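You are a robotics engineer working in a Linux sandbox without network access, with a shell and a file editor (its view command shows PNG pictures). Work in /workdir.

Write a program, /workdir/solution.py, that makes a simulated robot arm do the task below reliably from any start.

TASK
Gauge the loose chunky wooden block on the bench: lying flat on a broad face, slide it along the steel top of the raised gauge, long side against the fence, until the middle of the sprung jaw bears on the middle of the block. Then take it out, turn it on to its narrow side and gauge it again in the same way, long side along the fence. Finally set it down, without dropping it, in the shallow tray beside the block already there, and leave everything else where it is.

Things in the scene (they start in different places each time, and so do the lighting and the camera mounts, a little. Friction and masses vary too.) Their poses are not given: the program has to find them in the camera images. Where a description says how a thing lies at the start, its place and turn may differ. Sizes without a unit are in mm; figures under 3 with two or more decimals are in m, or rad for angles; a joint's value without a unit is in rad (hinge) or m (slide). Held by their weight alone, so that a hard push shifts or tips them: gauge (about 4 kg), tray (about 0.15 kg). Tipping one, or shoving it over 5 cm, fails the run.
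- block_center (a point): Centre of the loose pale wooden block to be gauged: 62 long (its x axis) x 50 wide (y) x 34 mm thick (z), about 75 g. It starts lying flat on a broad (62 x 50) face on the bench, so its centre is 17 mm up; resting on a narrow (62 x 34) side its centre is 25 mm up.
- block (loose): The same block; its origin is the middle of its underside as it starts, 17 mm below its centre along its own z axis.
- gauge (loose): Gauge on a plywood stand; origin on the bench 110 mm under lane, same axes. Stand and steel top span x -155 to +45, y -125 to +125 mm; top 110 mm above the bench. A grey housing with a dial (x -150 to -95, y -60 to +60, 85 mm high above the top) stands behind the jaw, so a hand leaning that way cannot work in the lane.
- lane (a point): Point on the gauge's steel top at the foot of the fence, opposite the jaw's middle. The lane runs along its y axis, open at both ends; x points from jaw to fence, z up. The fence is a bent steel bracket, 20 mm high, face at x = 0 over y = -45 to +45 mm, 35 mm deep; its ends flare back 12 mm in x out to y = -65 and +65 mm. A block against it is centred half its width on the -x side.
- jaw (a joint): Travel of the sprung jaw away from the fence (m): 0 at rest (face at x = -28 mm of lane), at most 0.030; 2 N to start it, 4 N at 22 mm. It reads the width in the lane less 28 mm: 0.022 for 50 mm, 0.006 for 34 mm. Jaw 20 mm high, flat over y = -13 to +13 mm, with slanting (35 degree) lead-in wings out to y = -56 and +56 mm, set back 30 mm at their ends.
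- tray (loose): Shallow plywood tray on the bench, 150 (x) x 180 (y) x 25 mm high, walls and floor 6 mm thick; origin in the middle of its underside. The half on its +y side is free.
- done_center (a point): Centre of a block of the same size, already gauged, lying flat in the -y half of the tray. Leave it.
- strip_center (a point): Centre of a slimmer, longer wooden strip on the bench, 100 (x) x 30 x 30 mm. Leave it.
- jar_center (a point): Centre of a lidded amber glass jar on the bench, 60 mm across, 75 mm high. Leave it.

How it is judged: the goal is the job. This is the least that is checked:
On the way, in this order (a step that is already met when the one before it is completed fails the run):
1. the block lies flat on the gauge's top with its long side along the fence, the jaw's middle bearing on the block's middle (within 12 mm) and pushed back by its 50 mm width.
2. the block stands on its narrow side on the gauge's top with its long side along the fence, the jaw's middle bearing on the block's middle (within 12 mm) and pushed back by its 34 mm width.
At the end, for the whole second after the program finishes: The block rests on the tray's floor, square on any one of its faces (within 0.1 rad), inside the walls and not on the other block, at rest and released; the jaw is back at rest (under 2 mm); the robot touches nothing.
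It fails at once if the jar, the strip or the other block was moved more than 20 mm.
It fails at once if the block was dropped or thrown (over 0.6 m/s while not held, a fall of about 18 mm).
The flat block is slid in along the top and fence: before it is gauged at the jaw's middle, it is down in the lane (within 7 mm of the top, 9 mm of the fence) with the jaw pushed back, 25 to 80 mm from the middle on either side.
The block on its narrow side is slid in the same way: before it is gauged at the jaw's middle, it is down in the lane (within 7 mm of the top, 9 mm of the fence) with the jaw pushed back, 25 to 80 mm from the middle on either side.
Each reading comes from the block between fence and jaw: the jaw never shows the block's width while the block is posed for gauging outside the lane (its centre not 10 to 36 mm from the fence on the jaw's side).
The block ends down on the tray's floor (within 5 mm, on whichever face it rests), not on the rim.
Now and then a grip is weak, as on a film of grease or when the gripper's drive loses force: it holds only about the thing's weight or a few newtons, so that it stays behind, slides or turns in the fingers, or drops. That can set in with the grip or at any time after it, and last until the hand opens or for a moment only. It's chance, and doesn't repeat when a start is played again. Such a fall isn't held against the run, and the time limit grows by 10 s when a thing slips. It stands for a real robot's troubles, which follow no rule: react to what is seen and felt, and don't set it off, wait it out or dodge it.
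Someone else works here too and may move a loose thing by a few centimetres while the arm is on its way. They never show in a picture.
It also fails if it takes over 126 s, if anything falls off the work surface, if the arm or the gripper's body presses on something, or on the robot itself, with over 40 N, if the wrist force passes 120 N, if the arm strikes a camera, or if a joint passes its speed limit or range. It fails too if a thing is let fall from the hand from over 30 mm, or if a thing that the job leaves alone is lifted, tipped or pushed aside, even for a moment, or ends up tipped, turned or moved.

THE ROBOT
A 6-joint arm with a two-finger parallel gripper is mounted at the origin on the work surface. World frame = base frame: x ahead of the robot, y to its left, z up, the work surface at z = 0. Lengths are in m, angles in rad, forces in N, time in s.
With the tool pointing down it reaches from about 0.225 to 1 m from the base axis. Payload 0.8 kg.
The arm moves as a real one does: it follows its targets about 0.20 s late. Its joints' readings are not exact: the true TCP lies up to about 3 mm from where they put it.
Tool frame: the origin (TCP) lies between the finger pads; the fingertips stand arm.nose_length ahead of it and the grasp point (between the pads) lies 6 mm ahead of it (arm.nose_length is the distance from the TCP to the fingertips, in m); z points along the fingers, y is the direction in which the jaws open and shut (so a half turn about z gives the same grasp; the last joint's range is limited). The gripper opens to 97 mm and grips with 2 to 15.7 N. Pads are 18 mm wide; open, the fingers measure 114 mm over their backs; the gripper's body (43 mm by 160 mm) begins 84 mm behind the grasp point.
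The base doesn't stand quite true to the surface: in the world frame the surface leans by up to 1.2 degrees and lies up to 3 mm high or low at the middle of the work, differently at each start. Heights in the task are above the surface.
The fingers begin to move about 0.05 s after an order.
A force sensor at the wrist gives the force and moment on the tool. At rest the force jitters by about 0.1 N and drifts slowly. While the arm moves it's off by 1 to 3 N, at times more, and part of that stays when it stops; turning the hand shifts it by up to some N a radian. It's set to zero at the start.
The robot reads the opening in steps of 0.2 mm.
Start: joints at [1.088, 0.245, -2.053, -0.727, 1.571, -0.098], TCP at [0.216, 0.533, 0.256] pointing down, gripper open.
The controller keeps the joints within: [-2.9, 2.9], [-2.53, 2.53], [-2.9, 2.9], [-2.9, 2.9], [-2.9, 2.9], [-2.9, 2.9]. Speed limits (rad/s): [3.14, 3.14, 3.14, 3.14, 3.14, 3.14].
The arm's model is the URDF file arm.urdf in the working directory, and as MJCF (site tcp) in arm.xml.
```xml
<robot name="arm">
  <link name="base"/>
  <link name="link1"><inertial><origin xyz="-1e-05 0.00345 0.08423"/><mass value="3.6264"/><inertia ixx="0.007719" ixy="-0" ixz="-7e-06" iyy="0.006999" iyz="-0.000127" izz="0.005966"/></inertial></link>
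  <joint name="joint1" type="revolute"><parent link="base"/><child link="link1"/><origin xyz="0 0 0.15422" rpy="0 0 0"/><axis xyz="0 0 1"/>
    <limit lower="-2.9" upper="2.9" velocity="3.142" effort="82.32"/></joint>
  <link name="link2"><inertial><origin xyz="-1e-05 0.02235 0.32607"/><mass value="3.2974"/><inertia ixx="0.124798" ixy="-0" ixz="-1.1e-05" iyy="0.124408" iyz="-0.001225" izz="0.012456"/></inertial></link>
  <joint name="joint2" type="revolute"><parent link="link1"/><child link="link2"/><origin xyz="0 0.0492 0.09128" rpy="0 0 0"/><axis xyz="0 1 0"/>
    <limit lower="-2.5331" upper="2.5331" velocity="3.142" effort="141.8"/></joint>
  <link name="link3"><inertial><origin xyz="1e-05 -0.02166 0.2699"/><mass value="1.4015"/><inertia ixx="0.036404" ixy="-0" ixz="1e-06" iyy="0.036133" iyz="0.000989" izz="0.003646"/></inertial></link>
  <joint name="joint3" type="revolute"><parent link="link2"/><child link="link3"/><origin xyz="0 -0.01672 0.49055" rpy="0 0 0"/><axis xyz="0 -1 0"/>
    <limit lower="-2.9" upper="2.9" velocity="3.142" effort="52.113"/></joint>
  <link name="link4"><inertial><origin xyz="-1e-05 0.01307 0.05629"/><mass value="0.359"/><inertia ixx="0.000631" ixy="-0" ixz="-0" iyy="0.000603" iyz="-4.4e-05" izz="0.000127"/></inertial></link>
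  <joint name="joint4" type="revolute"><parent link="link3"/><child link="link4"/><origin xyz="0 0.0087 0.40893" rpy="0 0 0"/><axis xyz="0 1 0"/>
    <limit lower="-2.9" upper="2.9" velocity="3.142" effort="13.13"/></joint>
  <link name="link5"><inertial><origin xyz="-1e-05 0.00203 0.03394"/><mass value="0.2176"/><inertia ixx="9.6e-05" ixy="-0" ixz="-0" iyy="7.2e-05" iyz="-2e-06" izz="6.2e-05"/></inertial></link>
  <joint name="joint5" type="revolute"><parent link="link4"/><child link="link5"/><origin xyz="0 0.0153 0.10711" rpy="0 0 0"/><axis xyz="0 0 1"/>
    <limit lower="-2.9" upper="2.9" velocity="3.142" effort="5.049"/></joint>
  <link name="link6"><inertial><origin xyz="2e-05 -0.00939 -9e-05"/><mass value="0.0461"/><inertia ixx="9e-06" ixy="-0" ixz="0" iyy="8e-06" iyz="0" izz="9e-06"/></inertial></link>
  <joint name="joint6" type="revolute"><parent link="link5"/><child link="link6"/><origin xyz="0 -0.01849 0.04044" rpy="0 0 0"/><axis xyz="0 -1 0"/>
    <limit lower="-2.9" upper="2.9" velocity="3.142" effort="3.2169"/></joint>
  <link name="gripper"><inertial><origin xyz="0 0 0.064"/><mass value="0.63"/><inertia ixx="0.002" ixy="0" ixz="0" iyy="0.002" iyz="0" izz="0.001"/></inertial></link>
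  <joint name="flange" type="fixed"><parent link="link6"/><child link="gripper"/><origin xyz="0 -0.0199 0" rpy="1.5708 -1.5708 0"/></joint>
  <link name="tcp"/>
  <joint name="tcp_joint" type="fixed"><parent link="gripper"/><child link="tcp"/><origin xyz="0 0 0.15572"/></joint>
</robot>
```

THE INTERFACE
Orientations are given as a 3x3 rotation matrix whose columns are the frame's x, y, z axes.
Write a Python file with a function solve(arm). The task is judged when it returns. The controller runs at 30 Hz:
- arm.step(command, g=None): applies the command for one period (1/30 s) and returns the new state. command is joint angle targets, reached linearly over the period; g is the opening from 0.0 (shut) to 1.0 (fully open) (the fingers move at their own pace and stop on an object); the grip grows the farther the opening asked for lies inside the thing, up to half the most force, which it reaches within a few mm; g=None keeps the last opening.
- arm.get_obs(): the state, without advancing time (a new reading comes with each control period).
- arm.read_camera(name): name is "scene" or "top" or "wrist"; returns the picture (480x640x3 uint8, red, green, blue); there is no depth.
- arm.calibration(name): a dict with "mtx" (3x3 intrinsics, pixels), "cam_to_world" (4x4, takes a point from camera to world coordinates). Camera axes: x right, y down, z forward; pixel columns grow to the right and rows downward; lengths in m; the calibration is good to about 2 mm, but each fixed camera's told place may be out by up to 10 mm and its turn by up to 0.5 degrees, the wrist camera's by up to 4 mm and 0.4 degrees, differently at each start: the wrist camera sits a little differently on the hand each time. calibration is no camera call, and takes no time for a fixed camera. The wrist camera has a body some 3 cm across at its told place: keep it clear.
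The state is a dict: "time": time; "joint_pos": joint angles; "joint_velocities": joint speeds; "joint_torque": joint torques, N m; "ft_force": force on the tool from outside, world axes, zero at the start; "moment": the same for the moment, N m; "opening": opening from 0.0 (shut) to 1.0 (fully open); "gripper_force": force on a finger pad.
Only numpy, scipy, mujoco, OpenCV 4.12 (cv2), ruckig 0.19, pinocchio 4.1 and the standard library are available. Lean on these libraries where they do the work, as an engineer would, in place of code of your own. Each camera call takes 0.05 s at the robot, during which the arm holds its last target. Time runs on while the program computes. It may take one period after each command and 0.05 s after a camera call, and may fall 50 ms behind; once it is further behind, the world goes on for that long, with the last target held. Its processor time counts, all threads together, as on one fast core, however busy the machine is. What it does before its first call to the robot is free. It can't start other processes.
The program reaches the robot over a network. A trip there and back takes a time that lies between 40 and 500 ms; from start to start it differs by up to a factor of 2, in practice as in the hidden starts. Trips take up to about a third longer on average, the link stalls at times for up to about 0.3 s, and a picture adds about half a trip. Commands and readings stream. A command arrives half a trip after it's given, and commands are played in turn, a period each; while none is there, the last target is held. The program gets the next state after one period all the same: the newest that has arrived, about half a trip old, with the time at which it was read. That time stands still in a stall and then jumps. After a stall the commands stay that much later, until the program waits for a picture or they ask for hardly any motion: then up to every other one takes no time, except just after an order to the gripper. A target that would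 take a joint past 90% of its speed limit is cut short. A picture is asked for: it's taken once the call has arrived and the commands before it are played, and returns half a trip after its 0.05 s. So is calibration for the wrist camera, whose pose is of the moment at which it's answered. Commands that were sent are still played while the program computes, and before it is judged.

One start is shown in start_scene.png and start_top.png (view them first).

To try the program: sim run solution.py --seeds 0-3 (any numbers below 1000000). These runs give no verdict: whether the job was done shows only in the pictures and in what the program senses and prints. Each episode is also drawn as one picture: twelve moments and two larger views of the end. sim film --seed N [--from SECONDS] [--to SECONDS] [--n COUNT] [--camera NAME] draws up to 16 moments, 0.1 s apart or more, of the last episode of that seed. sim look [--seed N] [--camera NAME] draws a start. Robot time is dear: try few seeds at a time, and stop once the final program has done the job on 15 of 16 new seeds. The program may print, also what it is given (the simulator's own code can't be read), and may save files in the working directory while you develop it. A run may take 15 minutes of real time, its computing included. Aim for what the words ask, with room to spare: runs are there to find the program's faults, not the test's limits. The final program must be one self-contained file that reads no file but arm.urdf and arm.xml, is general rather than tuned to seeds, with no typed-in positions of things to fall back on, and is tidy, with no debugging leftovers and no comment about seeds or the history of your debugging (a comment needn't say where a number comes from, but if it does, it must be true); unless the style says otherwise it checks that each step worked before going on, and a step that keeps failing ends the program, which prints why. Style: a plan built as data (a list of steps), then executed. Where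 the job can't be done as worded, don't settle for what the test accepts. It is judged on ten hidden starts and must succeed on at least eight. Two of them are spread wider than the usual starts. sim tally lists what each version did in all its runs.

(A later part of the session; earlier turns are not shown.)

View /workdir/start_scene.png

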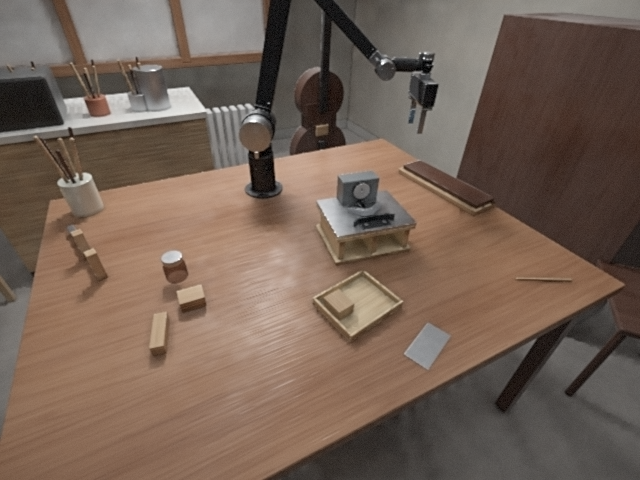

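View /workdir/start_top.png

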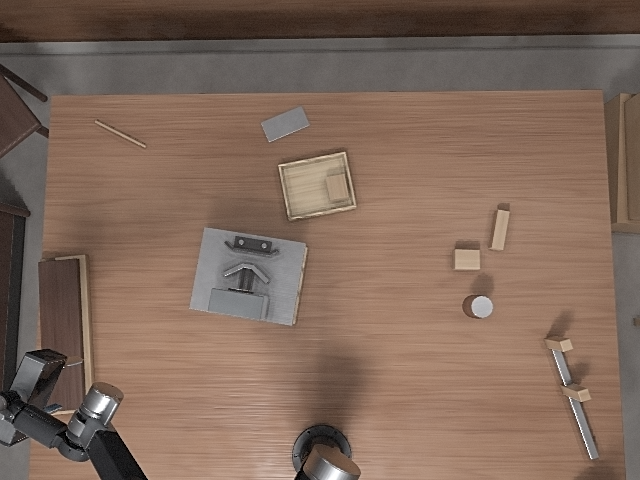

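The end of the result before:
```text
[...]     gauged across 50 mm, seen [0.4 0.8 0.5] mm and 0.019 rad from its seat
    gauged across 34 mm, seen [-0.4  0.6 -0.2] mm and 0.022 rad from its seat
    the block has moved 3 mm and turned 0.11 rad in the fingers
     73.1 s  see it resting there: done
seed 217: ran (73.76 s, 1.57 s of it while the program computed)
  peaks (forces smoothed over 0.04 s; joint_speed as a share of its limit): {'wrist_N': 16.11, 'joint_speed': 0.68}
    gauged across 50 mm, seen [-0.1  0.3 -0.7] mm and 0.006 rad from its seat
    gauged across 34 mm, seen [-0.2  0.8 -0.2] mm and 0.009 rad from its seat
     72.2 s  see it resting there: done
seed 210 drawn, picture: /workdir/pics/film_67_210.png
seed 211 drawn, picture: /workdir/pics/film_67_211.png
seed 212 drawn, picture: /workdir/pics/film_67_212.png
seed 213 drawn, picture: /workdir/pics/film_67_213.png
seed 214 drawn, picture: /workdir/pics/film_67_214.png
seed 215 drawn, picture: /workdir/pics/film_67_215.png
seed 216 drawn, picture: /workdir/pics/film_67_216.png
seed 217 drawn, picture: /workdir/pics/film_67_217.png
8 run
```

```bash
cd /workdir && F='printed\|survey\|pick up the block: done\|take it out\( again\)\?: done\|gauge it.*: done\|tray: done'; sim run solution.py --seeds 218-225 | tee v4.txt | grep -v "$F"; grep -A11 "seed 212: ran" v3.txt; sim film --seed 212 --from 38 --to 56 --n 12 --camera wrist
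```

```text
seed 218: ran (72.48 s, 1.57 s of it while the program computed)
  peaks (forces smoothed over 0.04 s; joint_speed as a share of its limit): {'wrist_N': 16.47, 'joint_speed': 0.69}; upsets: ['block was moved 30 mm at 3.4 s']
    gauged across 50 mm, seen [1.  0.1 0.6] mm and 0.013 rad from its seat
    gauged across 34 mm, seen [-3.8 -1.5  0.4] mm and 0.006 rad from its seat
     71.0 s  see it resting there: done
seed 219: ran (77.15 s, 1.62 s of it while the program computed)
  peaks (forces smoothed over 0.04 s; joint_speed as a share of its limit): {'wrist_N': 17.57, 'joint_speed': 0.7}; upsets: ['block was moved 19 mm at 4.2 s']
    gauged across 50 mm, seen [ 0.1 -0.5 -0.5] mm and 0.009 rad from its seat
    gauged across 34 mm, seen [-4.5 -1.3  2.2] mm and 0.018 rad from its seat
     75.5 s  see it resting there: done
seed 220: ran (73.03 s, 1.38 s of it while the program computed)
  peaks (forces smoothed over 0.04 s; joint_speed as a share of its limit): {'wrist_N': 17.22, 'joint_speed': 0.67}
    gauged across 50 mm, seen [-0.1 -0.2 -1. ] mm and 0.004 rad from its seat
    gauged across 34 mm, seen [-0.7  0.9  0.8] mm and 0.014 rad from its seat
     71.5 s  see it resting there: done
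seed 221: ran (69.73 s, 1.55 s of it while the program computed)
  peaks (forces smoothed over 0.04 s; joint_speed as a share of its limit): {'wrist_N': 14.57, 'joint_speed': 0.7}; upsets: ['block was moved 17 mm at 5.3 s']
    gauged across 50 mm, seen [-0.   0.4 -0.4] mm and 0.005 rad from its seat
    gauged across 34 mm, seen [-0.1 -2.1  0.2] mm and 0.009 rad from its seat
     68.2 s  see it resting there: done
seed 222: ran (73.04 s, 1.45 s of it while the program computed)
  peaks (forces smoothed over 0.04 s; joint_speed as a share of its limit): {'wrist_N': 17.04, 'joint_speed': 0.69}; upsets: ['block was moved 31 mm at 5.8 s']
    gauged across 50 mm, seen [ 0.6 -0.9 -0.3] mm and 0.003 rad from its seat
    gauged across 34 mm, seen [-2.8 -0.4  1.9] mm and 0.010 rad from its seat
     71.5 s  see it resting there: done
seed 223: ran (70.16 s, 1.78 s of it while the program computed)
  peaks (forces smoothed over 0.04 s; joint_speed as a share of its limit): {'wrist_N': 16.63, 'joint_speed': 0.5}; upsets: ['block was moved 23 mm at 5.4 s']
    gauged across 50 mm, seen [ 0.1 -0.3  0. ] mm and 0.008 rad from its seat
    gauged across 34 mm, seen [-2.7  0.6  1.9] mm and 0.010 rad from its seat
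     68.7 s  see it resting there: done
seed 224: ran (69.35 s, 1.66 s of it while the program computed)
  peaks (forces smoothed over 0.04 s; joint_speed as a share of its limit): {'wrist_N': 18.02, 'joint_speed': 0.64}
    gauged across 50 mm, seen [-0.1 -1.2 -0.4] mm and 0.005 rad from its seat
    gauged across 34 mm, seen [-0.3  0.3  0.1] mm and 0.019 rad from its seat
     67.8 s  see it resting there: done
seed 225: ran (71.41 s, 1.57 s of it while the program computed)
  peaks (forces smoothed over 0.04 s; joint_speed as a share of its limit): {'wrist_N': 15.25, 'joint_speed': 0.66}; upsets: ['block was moved 20 mm at 3.8 s']
    gauged across 50 mm, seen [-0.   0.6 -0.2] mm and 0.007 rad from its seat
    gauged across 34 mm, seen [-2.3 -0.1  1. ] mm and 0.017 rad from its seat
     69.8 s  see it resting there: done
seed 218 drawn, picture: /workdir/pics/film_75_218.png
seed 219 drawn, picture: /workdir/pics/film_75_219.png
seed 220 drawn, picture: /workdir/pics/film_75_220.png
seed 221 drawn, picture: /workdir/pics/film_75_221.png
seed 222 drawn, picture: /workdir/pics/film_75_222.png
seed 223 drawn, picture: /workdir/pics/film_75_223.png
seed 224 drawn, picture: /workdir/pics/film_75_224.png
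seed 225 drawn, picture: /workdir/pics/film_75_225.png
8 run
seed 212: ran (75.55 s, 1.69 s of it while the program computed)
  peaks (forces smoothed over 0.04 s; joint_speed as a share of its limit): {'wrist_N': 17.89, 'joint_speed': 0.68}
  printed:
      0.0 s  survey the bench: done
     10.7 s  pick up the block: done
    gauged across 50 mm, seen [ 0.3 -1.1 -0. ] mm and 0.003 rad from its seat
     29.6 s  gauge it lying flat: done
     32.7 s  take it out: done
    the block has moved 5 mm and turned 0.00 rad in the fingers
    gauged across 34 mm, seen [-1.8  0.9  4. ] mm and 0.019 rad from its seat
     55.1 s  gauge it on its narrow side: done
     58.3 s  take it out again: done
picture: /workdir/pics/part_3_212.png
```

```bash
cd /workdir && python - <<'EOF'
import cv2,numpy as np
T=[];U=[]
for s in range(210,226):
    im=cv2.imread(f'pics/film_{67 if s<218 else 75}_{s}.png')
    T.append(cv2.putText(cv2.resize(im[675:,:600],(480,360)),str(s),(400,30),0,1,(255,255,255),2))
    a,b=im[:225,:300],im[450:675,900:1200]
    U.append(cv2.putText(np.hstack([a,b]),str(s),(230,215),0,.8,(0,255,255),2))
cv2.imwrite('m.png',np.vstack([np.hstack(T[k:k+4]) for k in range(0,16,4)]))
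U+=[U[0]*0]*2
cv2.imwrite('m2.png',np.vstack([np.hstack(U[k:k+3]) for k in range(0,18,3)]))
EOF
md5sum solution.py; sim tally | tail -25
```

View /workdir/m.png

View /workdir/m2.png

View /workdir/pics/part_3_212.png

```text
4be01eb80d1be4fc90099171748e1807  solution.py
versions 1-7: 28 runs
version 8, dev.py: 4 runs, on seeds 3-6; peak wrist force 15 N, highest fall 0 mm, largest shift of a thing to be left alone 0 mm
version 9, dev.py: 4 runs, on seeds 7-10; peak wrist force 18 N, highest fall 0 mm, largest shift of a thing to be left alone 0 mm
version 10, dev.py: 2 runs, on seeds 11-12; peak wrist force 20 N, highest fall 93 mm, largest shift of a thing to be left alone 0 mm
version 11, dev.py: 1 runs, on seeds 11; peak wrist force 2 N, highest fall 78 mm, largest shift of a thing to be left alone 0 mm
version 12, dev.py: 1 runs, on seeds 11; peak wrist force 20 N, highest fall 77 mm, largest shift of a thing to be left alone 0 mm
version 13, dev.py: 3 runs, on seeds 13-15; peak wrist force 16 N, highest fall 209 mm, largest shift of a thing to be left alone 0 mm
version 14, dev.py: 4 runs, on seeds 16-19; peak wrist force 19 N, highest fall 4 mm, largest shift of a thing to be left alone 0 mm
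version 15, dev.py: 1 runs, on seeds 20; peak wrist force 16 N, highest fall 1 mm, largest shift of a thing to be left alone 0 mm
version 16, solution.py: 4 runs, on seeds 200-203; peak wrist force 18 N, highest fall 0 mm, largest shift of a thing to be left alone 0 mm
version 17, dev.py: 1 runs, on seeds 201; peak wrist force 17 N, highest fall 0 mm, largest shift of a thing to be left alone 0 mm
version 18, solution.py: 6 runs, on seeds 204-209; peak wrist force 18 N, highest fall 0 mm, largest shift of a thing to be left alone 0 mm
version 19, solution.py as it stands: 16 runs, on seeds 210-225; peak wrist force 18 N, highest fall 0 mm, largest shift of a thing to be left alone 0 mm
```

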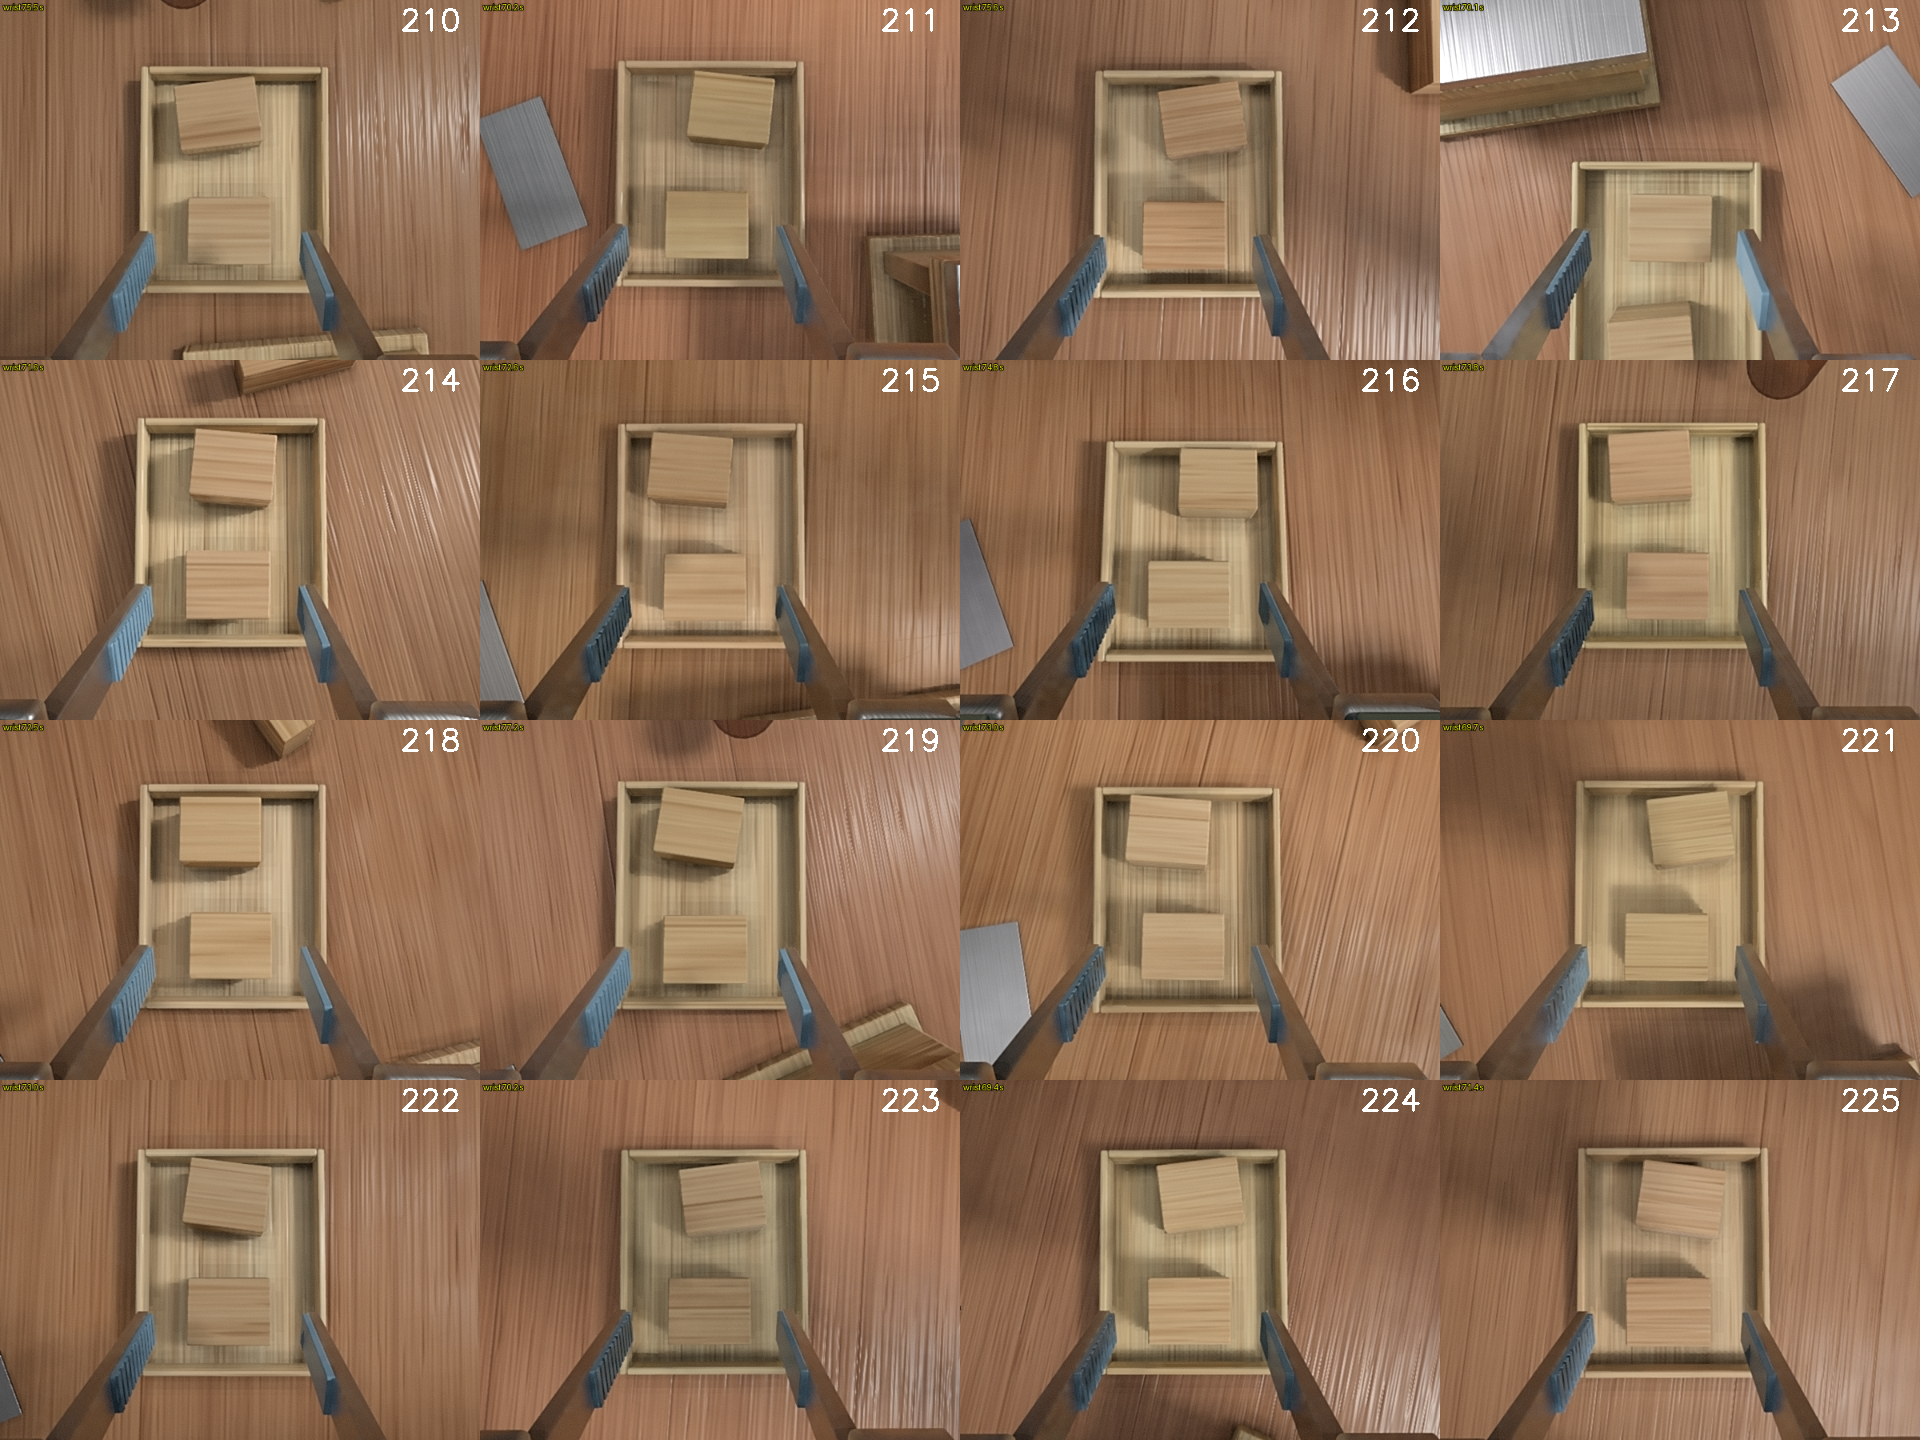

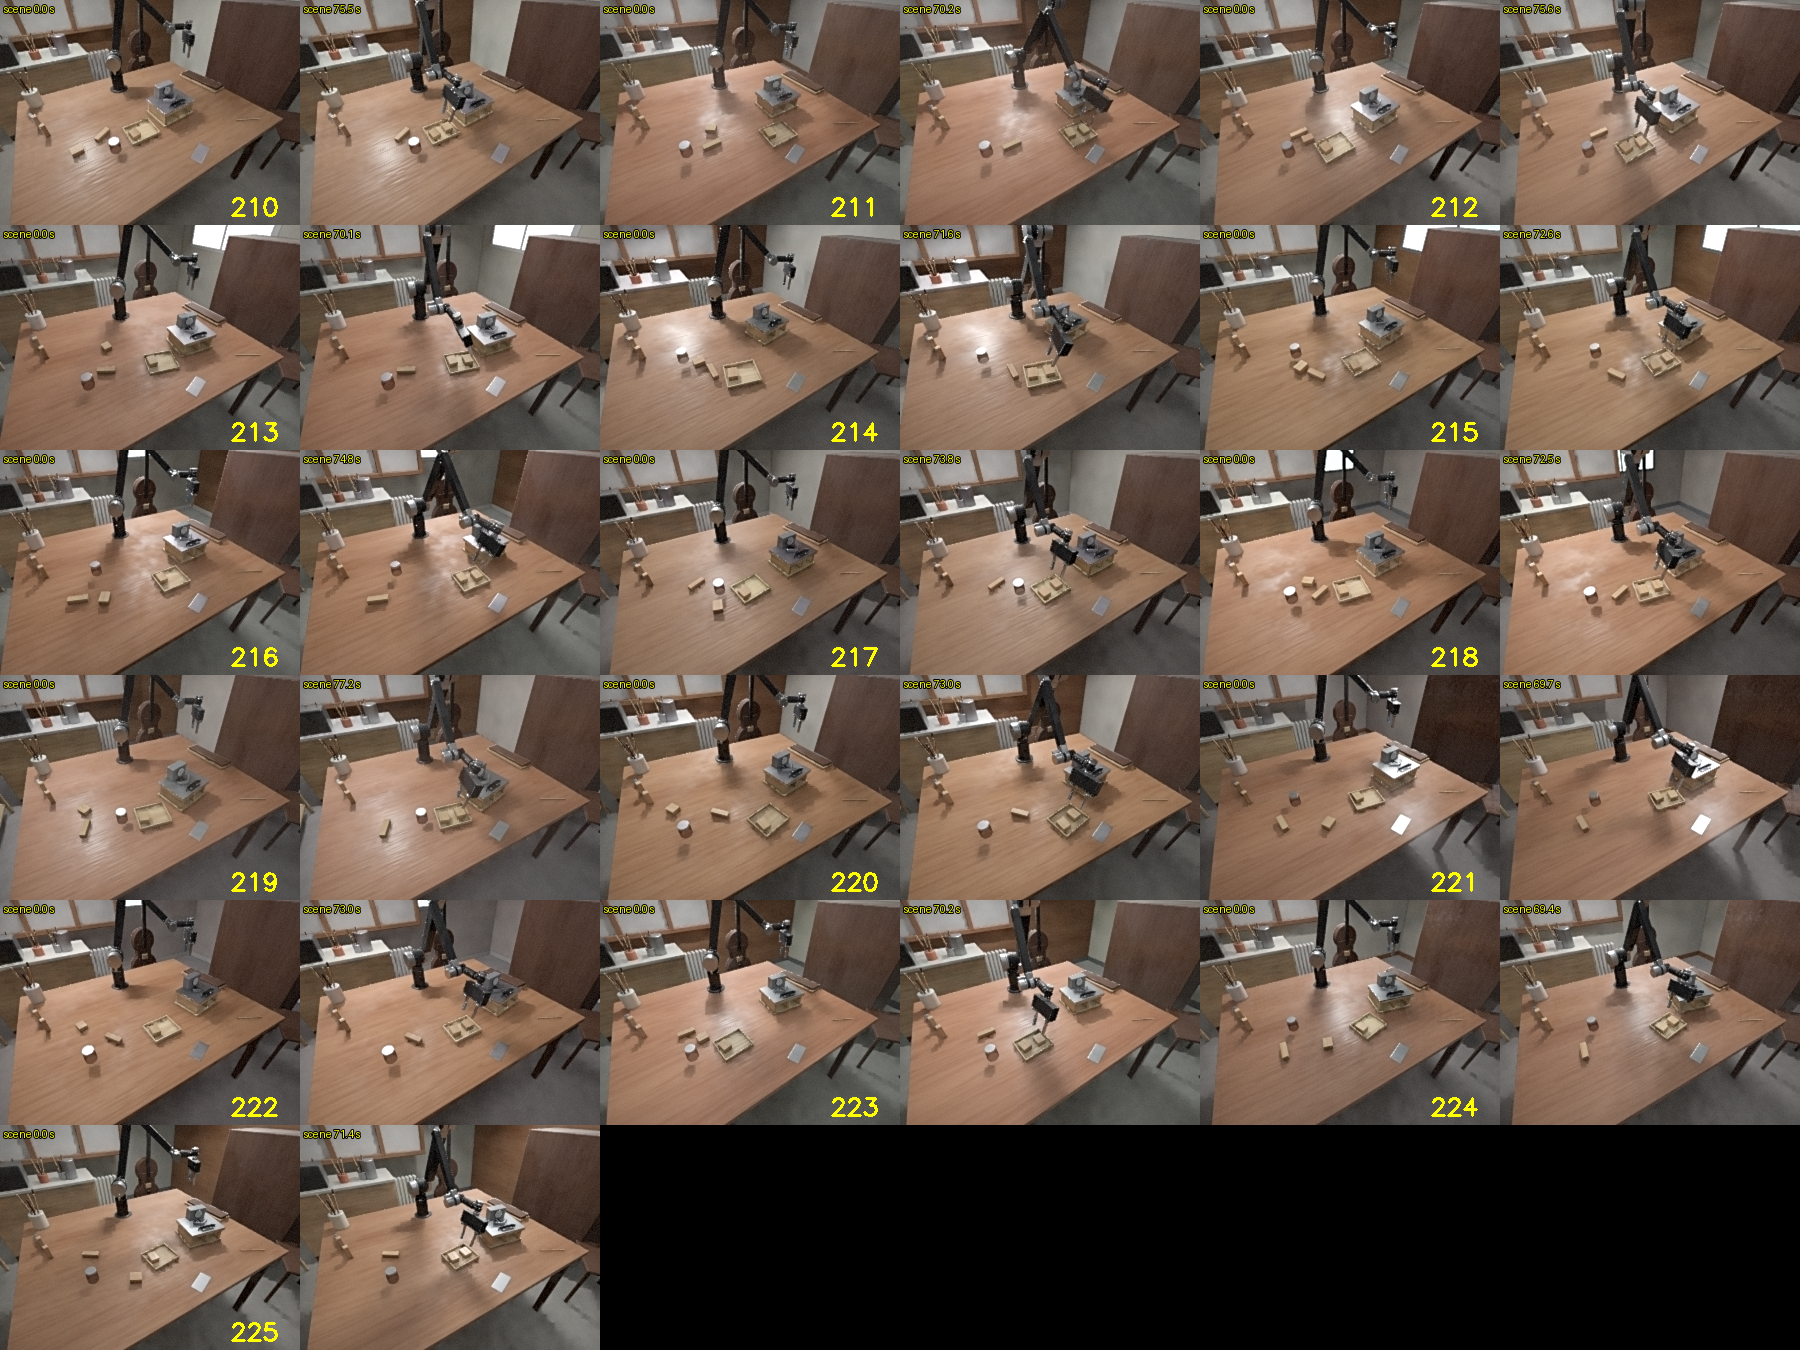

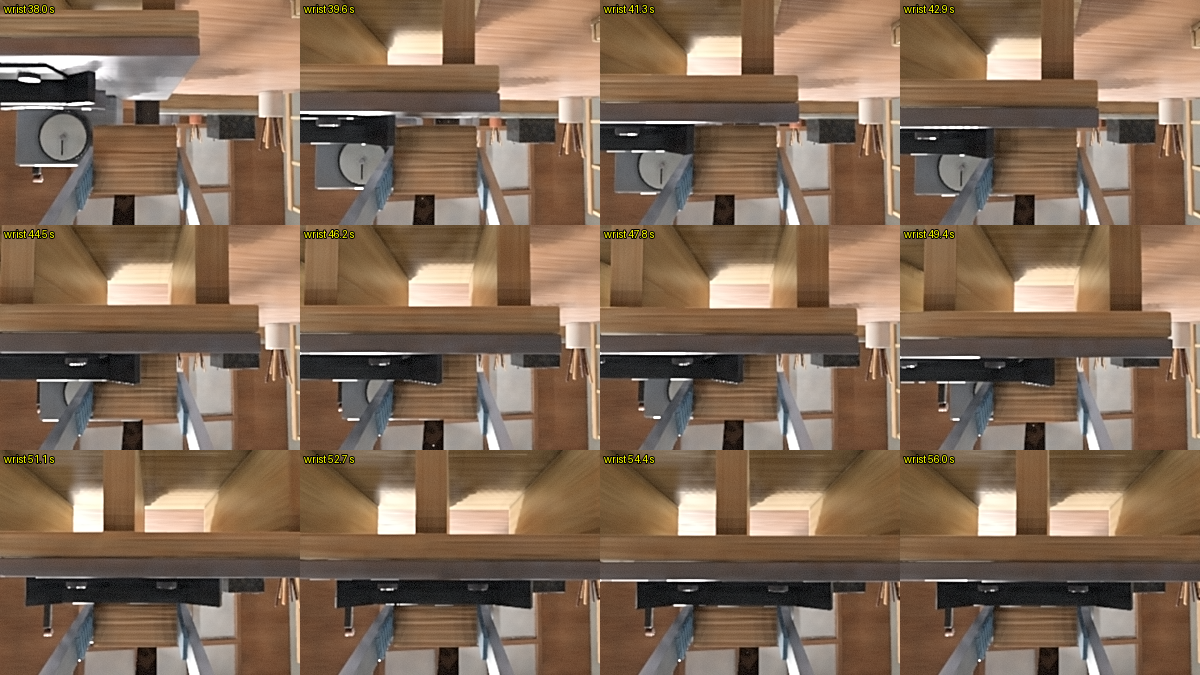

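```bash
cd /workdir && for t in 43.5 47.8 49.4 50.2 51.1 54.4; do p=$(sim film --seed 212 --from $t --to $t --n 1 --camera wrist | cut -d' ' -f2); echo $p; cp $p f_$t.png; done; python - <<'EOF'
import cv2,numpy as np
I=[cv2.imread(f'f_{t}.png') for t in (43.5,47.8,49.4,50.2,51.1,54.4)];print(I[0].shape)
h,w=I[0].shape[:2]
if w>1000: I=[i[:225,:300] for i in I];h,w=225,300
I=[cv2.resize(i[int(h*.45):,int(w*.15):int(w*.8)],(640,406),interpolation=cv2.INTER_CUBIC) for i in I]
cv2.imwrite('m.png',np.vstack([np.hstack(I[:3]),np.hstack(I[3:])]))
EOF
```

View /workdir/m.png

```text
/workdir/pics/part_4_212.png
/workdir/pics/part_5_212.png
/workdir/pics/part_6_212.png
/workdir/pics/part_7_212.png
/workdir/pics/part_8_212.png
/workdir/pics/part_9_212.png
(450, 1200, 3)
```

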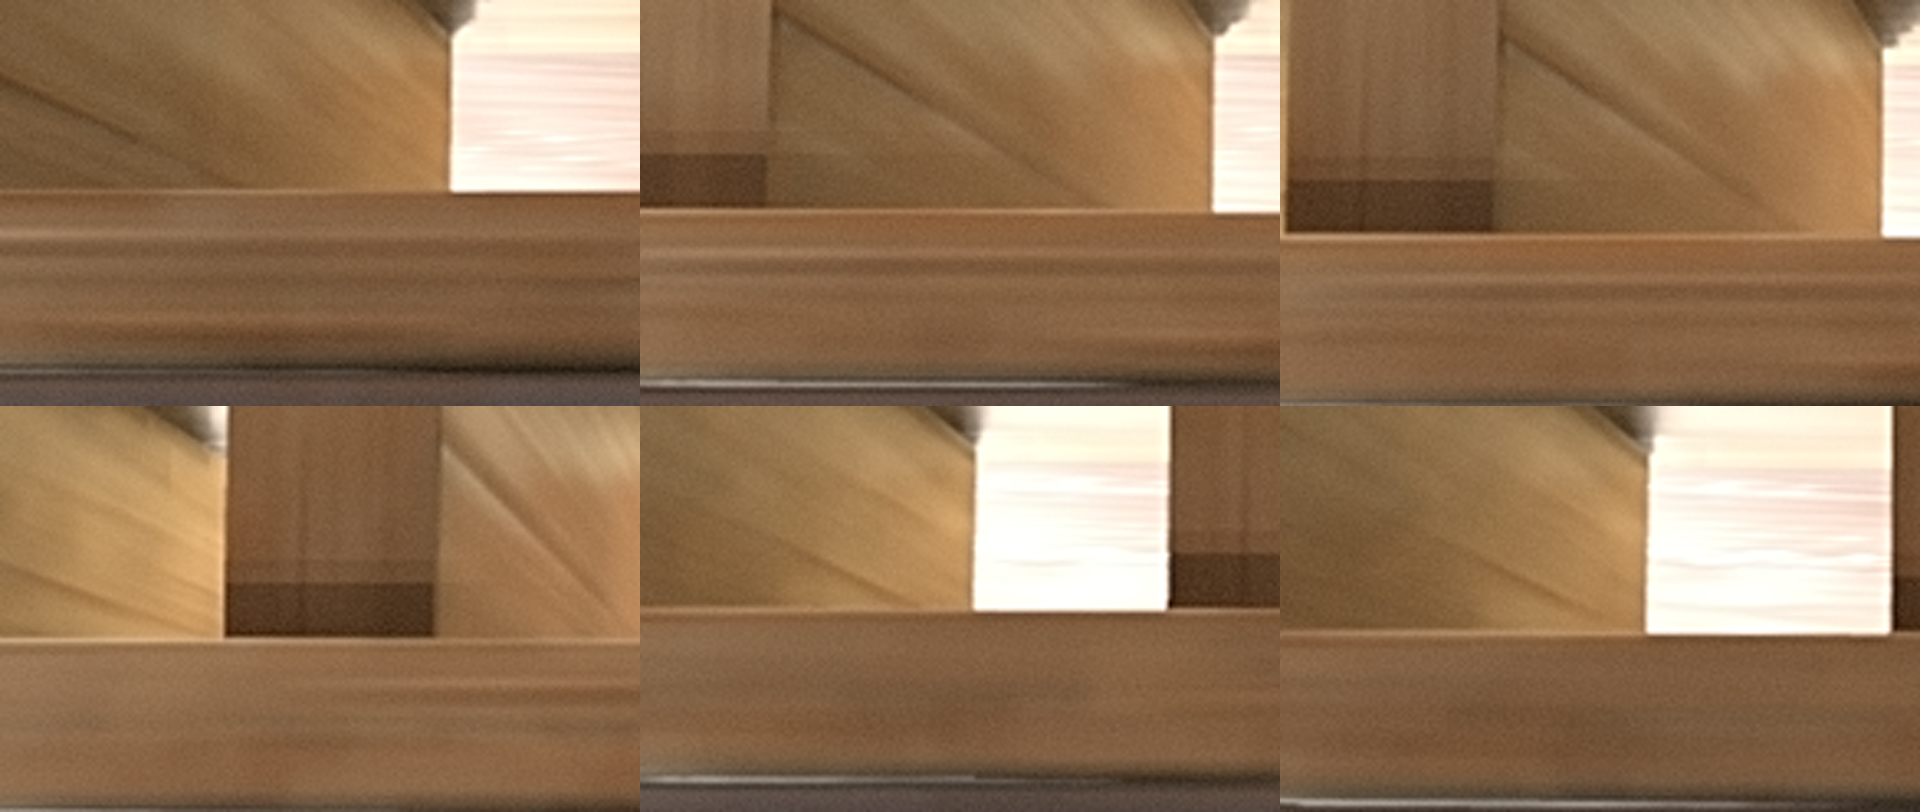

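```bash
cd /workdir && python - <<'EOF'
import cv2,numpy as np
I=[cv2.imread(f'f_{t}.png')[225:435,140:410] for t in (43.5,47.8,49.4,50.2,51.1,54.4)]
I=[cv2.resize((255*(i/255)**.7).astype(np.uint8),None,fx=2.4,fy=2.4,interpolation=cv2.INTER_CUBIC) for i in I]
cv2.imwrite('m.png',np.vstack([np.hstack(I[:3]),np.hstack(I[3:])]))
EOF
```

View /workdir/m.png

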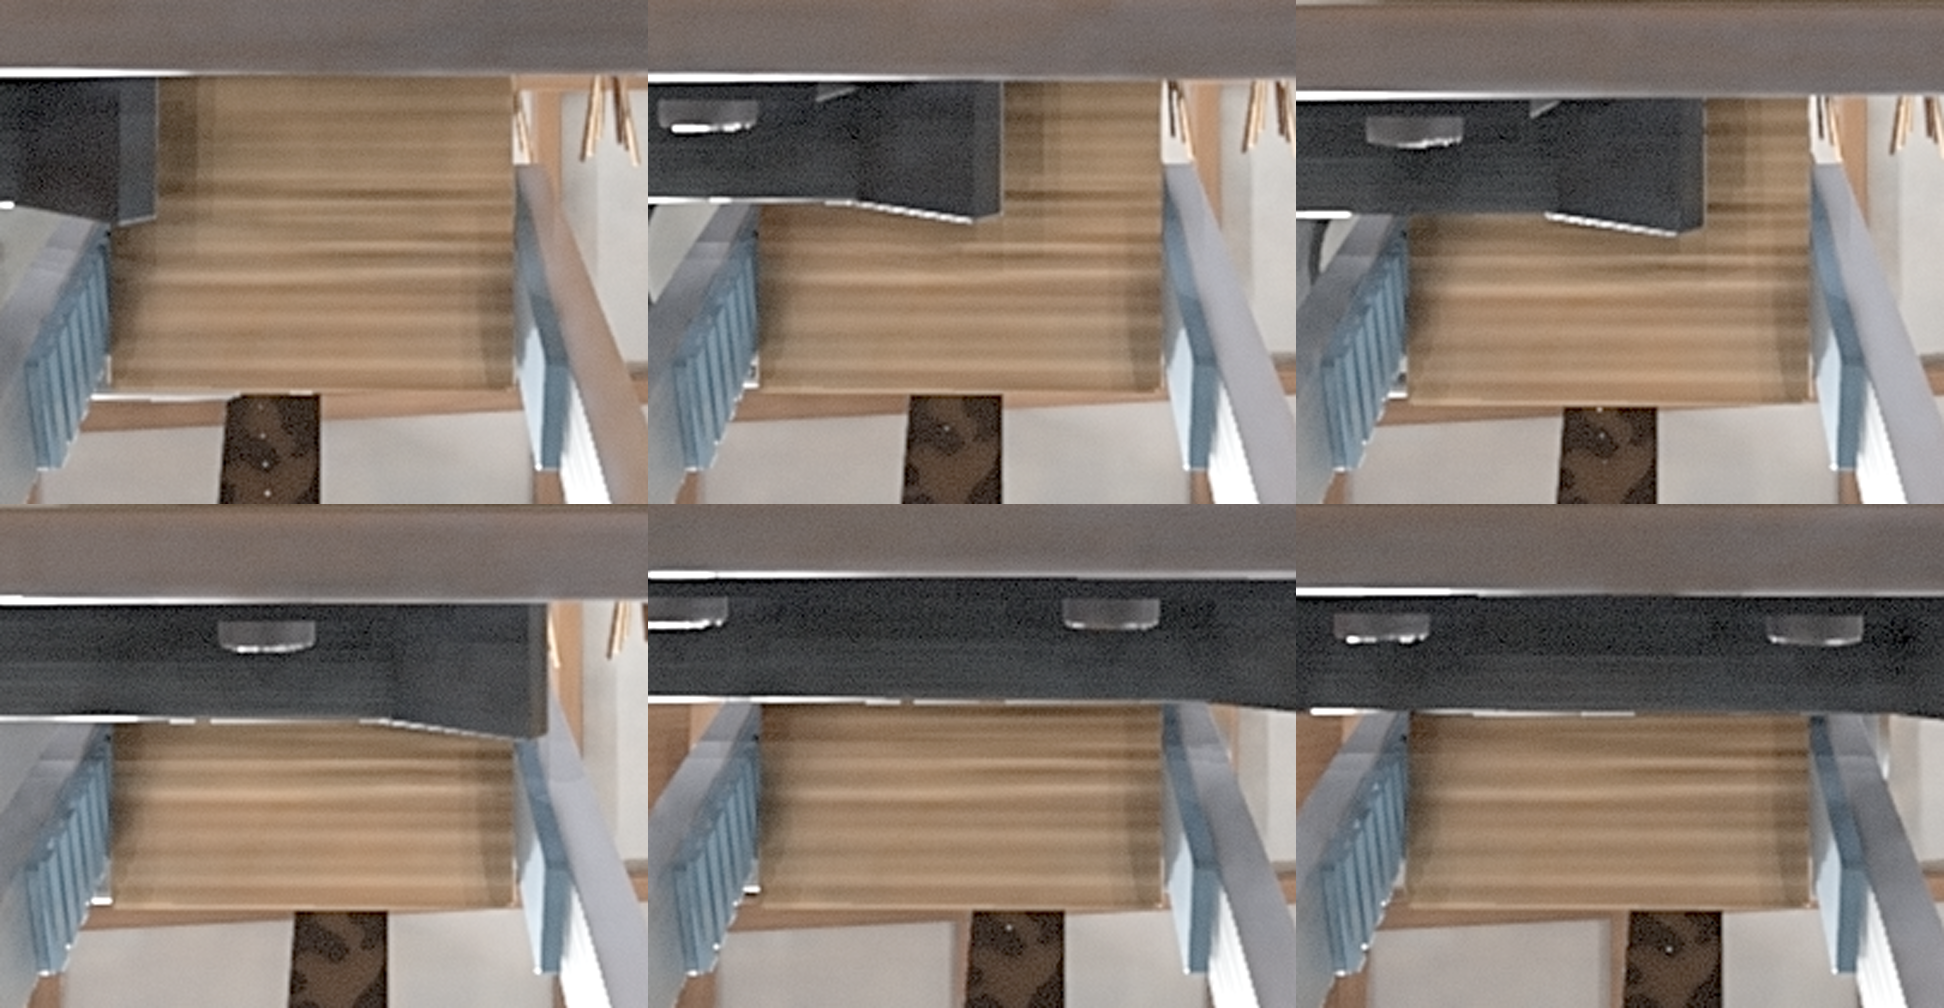

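```bash
cd /workdir && rm -f f_*.png; md5sum solution.py; wc -l solution.py; grep -n -i "seed\|debug\|todo\|pickle\|imwrite\|open(" solution.py; grep -n "from_xml_path\|^import\|^from" solution.py; tail -32 solution.py
```

```text
4be01eb80d1be4fc90099171748e1807  solution.py
1291 solution.py
13:import itertools
14:from collections import deque, namedtuple
15:from functools import cached_property
17:import cv2
18:import mujoco
19:import numpy as np
20:from ruckig import InputParameter, Ruckig, Trajectory
21:from scipy.spatial.transform import Rotation
560:        self.model = mujoco.MjModel.from_xml_path("arm.xml")
                for offset in grid(0.002, 0.002)]
        require(max(fit.score for fit in fits) > GOOD_FIT, "the block is not seen in the tray")


PLAN = [
    ("survey the bench", Job.survey, ()),
    ("pick up the block", Job.hold, (FLAT, NARROW)),
    ("gauge it lying flat", Job.gauge, (FLAT, NARROW)),
    ("take it out", Job.take_out, ()),
    ("gauge it on its narrow side", Job.gauge, (NARROW,)),
    ("take it out again", Job.take_out, ()),
    ("set it down in the tray", Job.stow, ()),
    ("see it resting there", Job.check_stowed, ()),
]
TRIES = 5


def solve(arm):
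    job = Job(arm)
    for name, action, arguments in PLAN:
        for attempt in range(TRIES):
            try:
                if attempt:
                    job.recover()
                action(job, *arguments)
                break
            except StepFailed as failure:
                print(f"{job.robot.state['time']:5.1f} s  {name}: {failure}")
        else:
            print(f"giving up: could not {name} in {TRIES} tries")
            return
        print(f"{job.robot.state['time']:5.1f} s  {name}: done")
```

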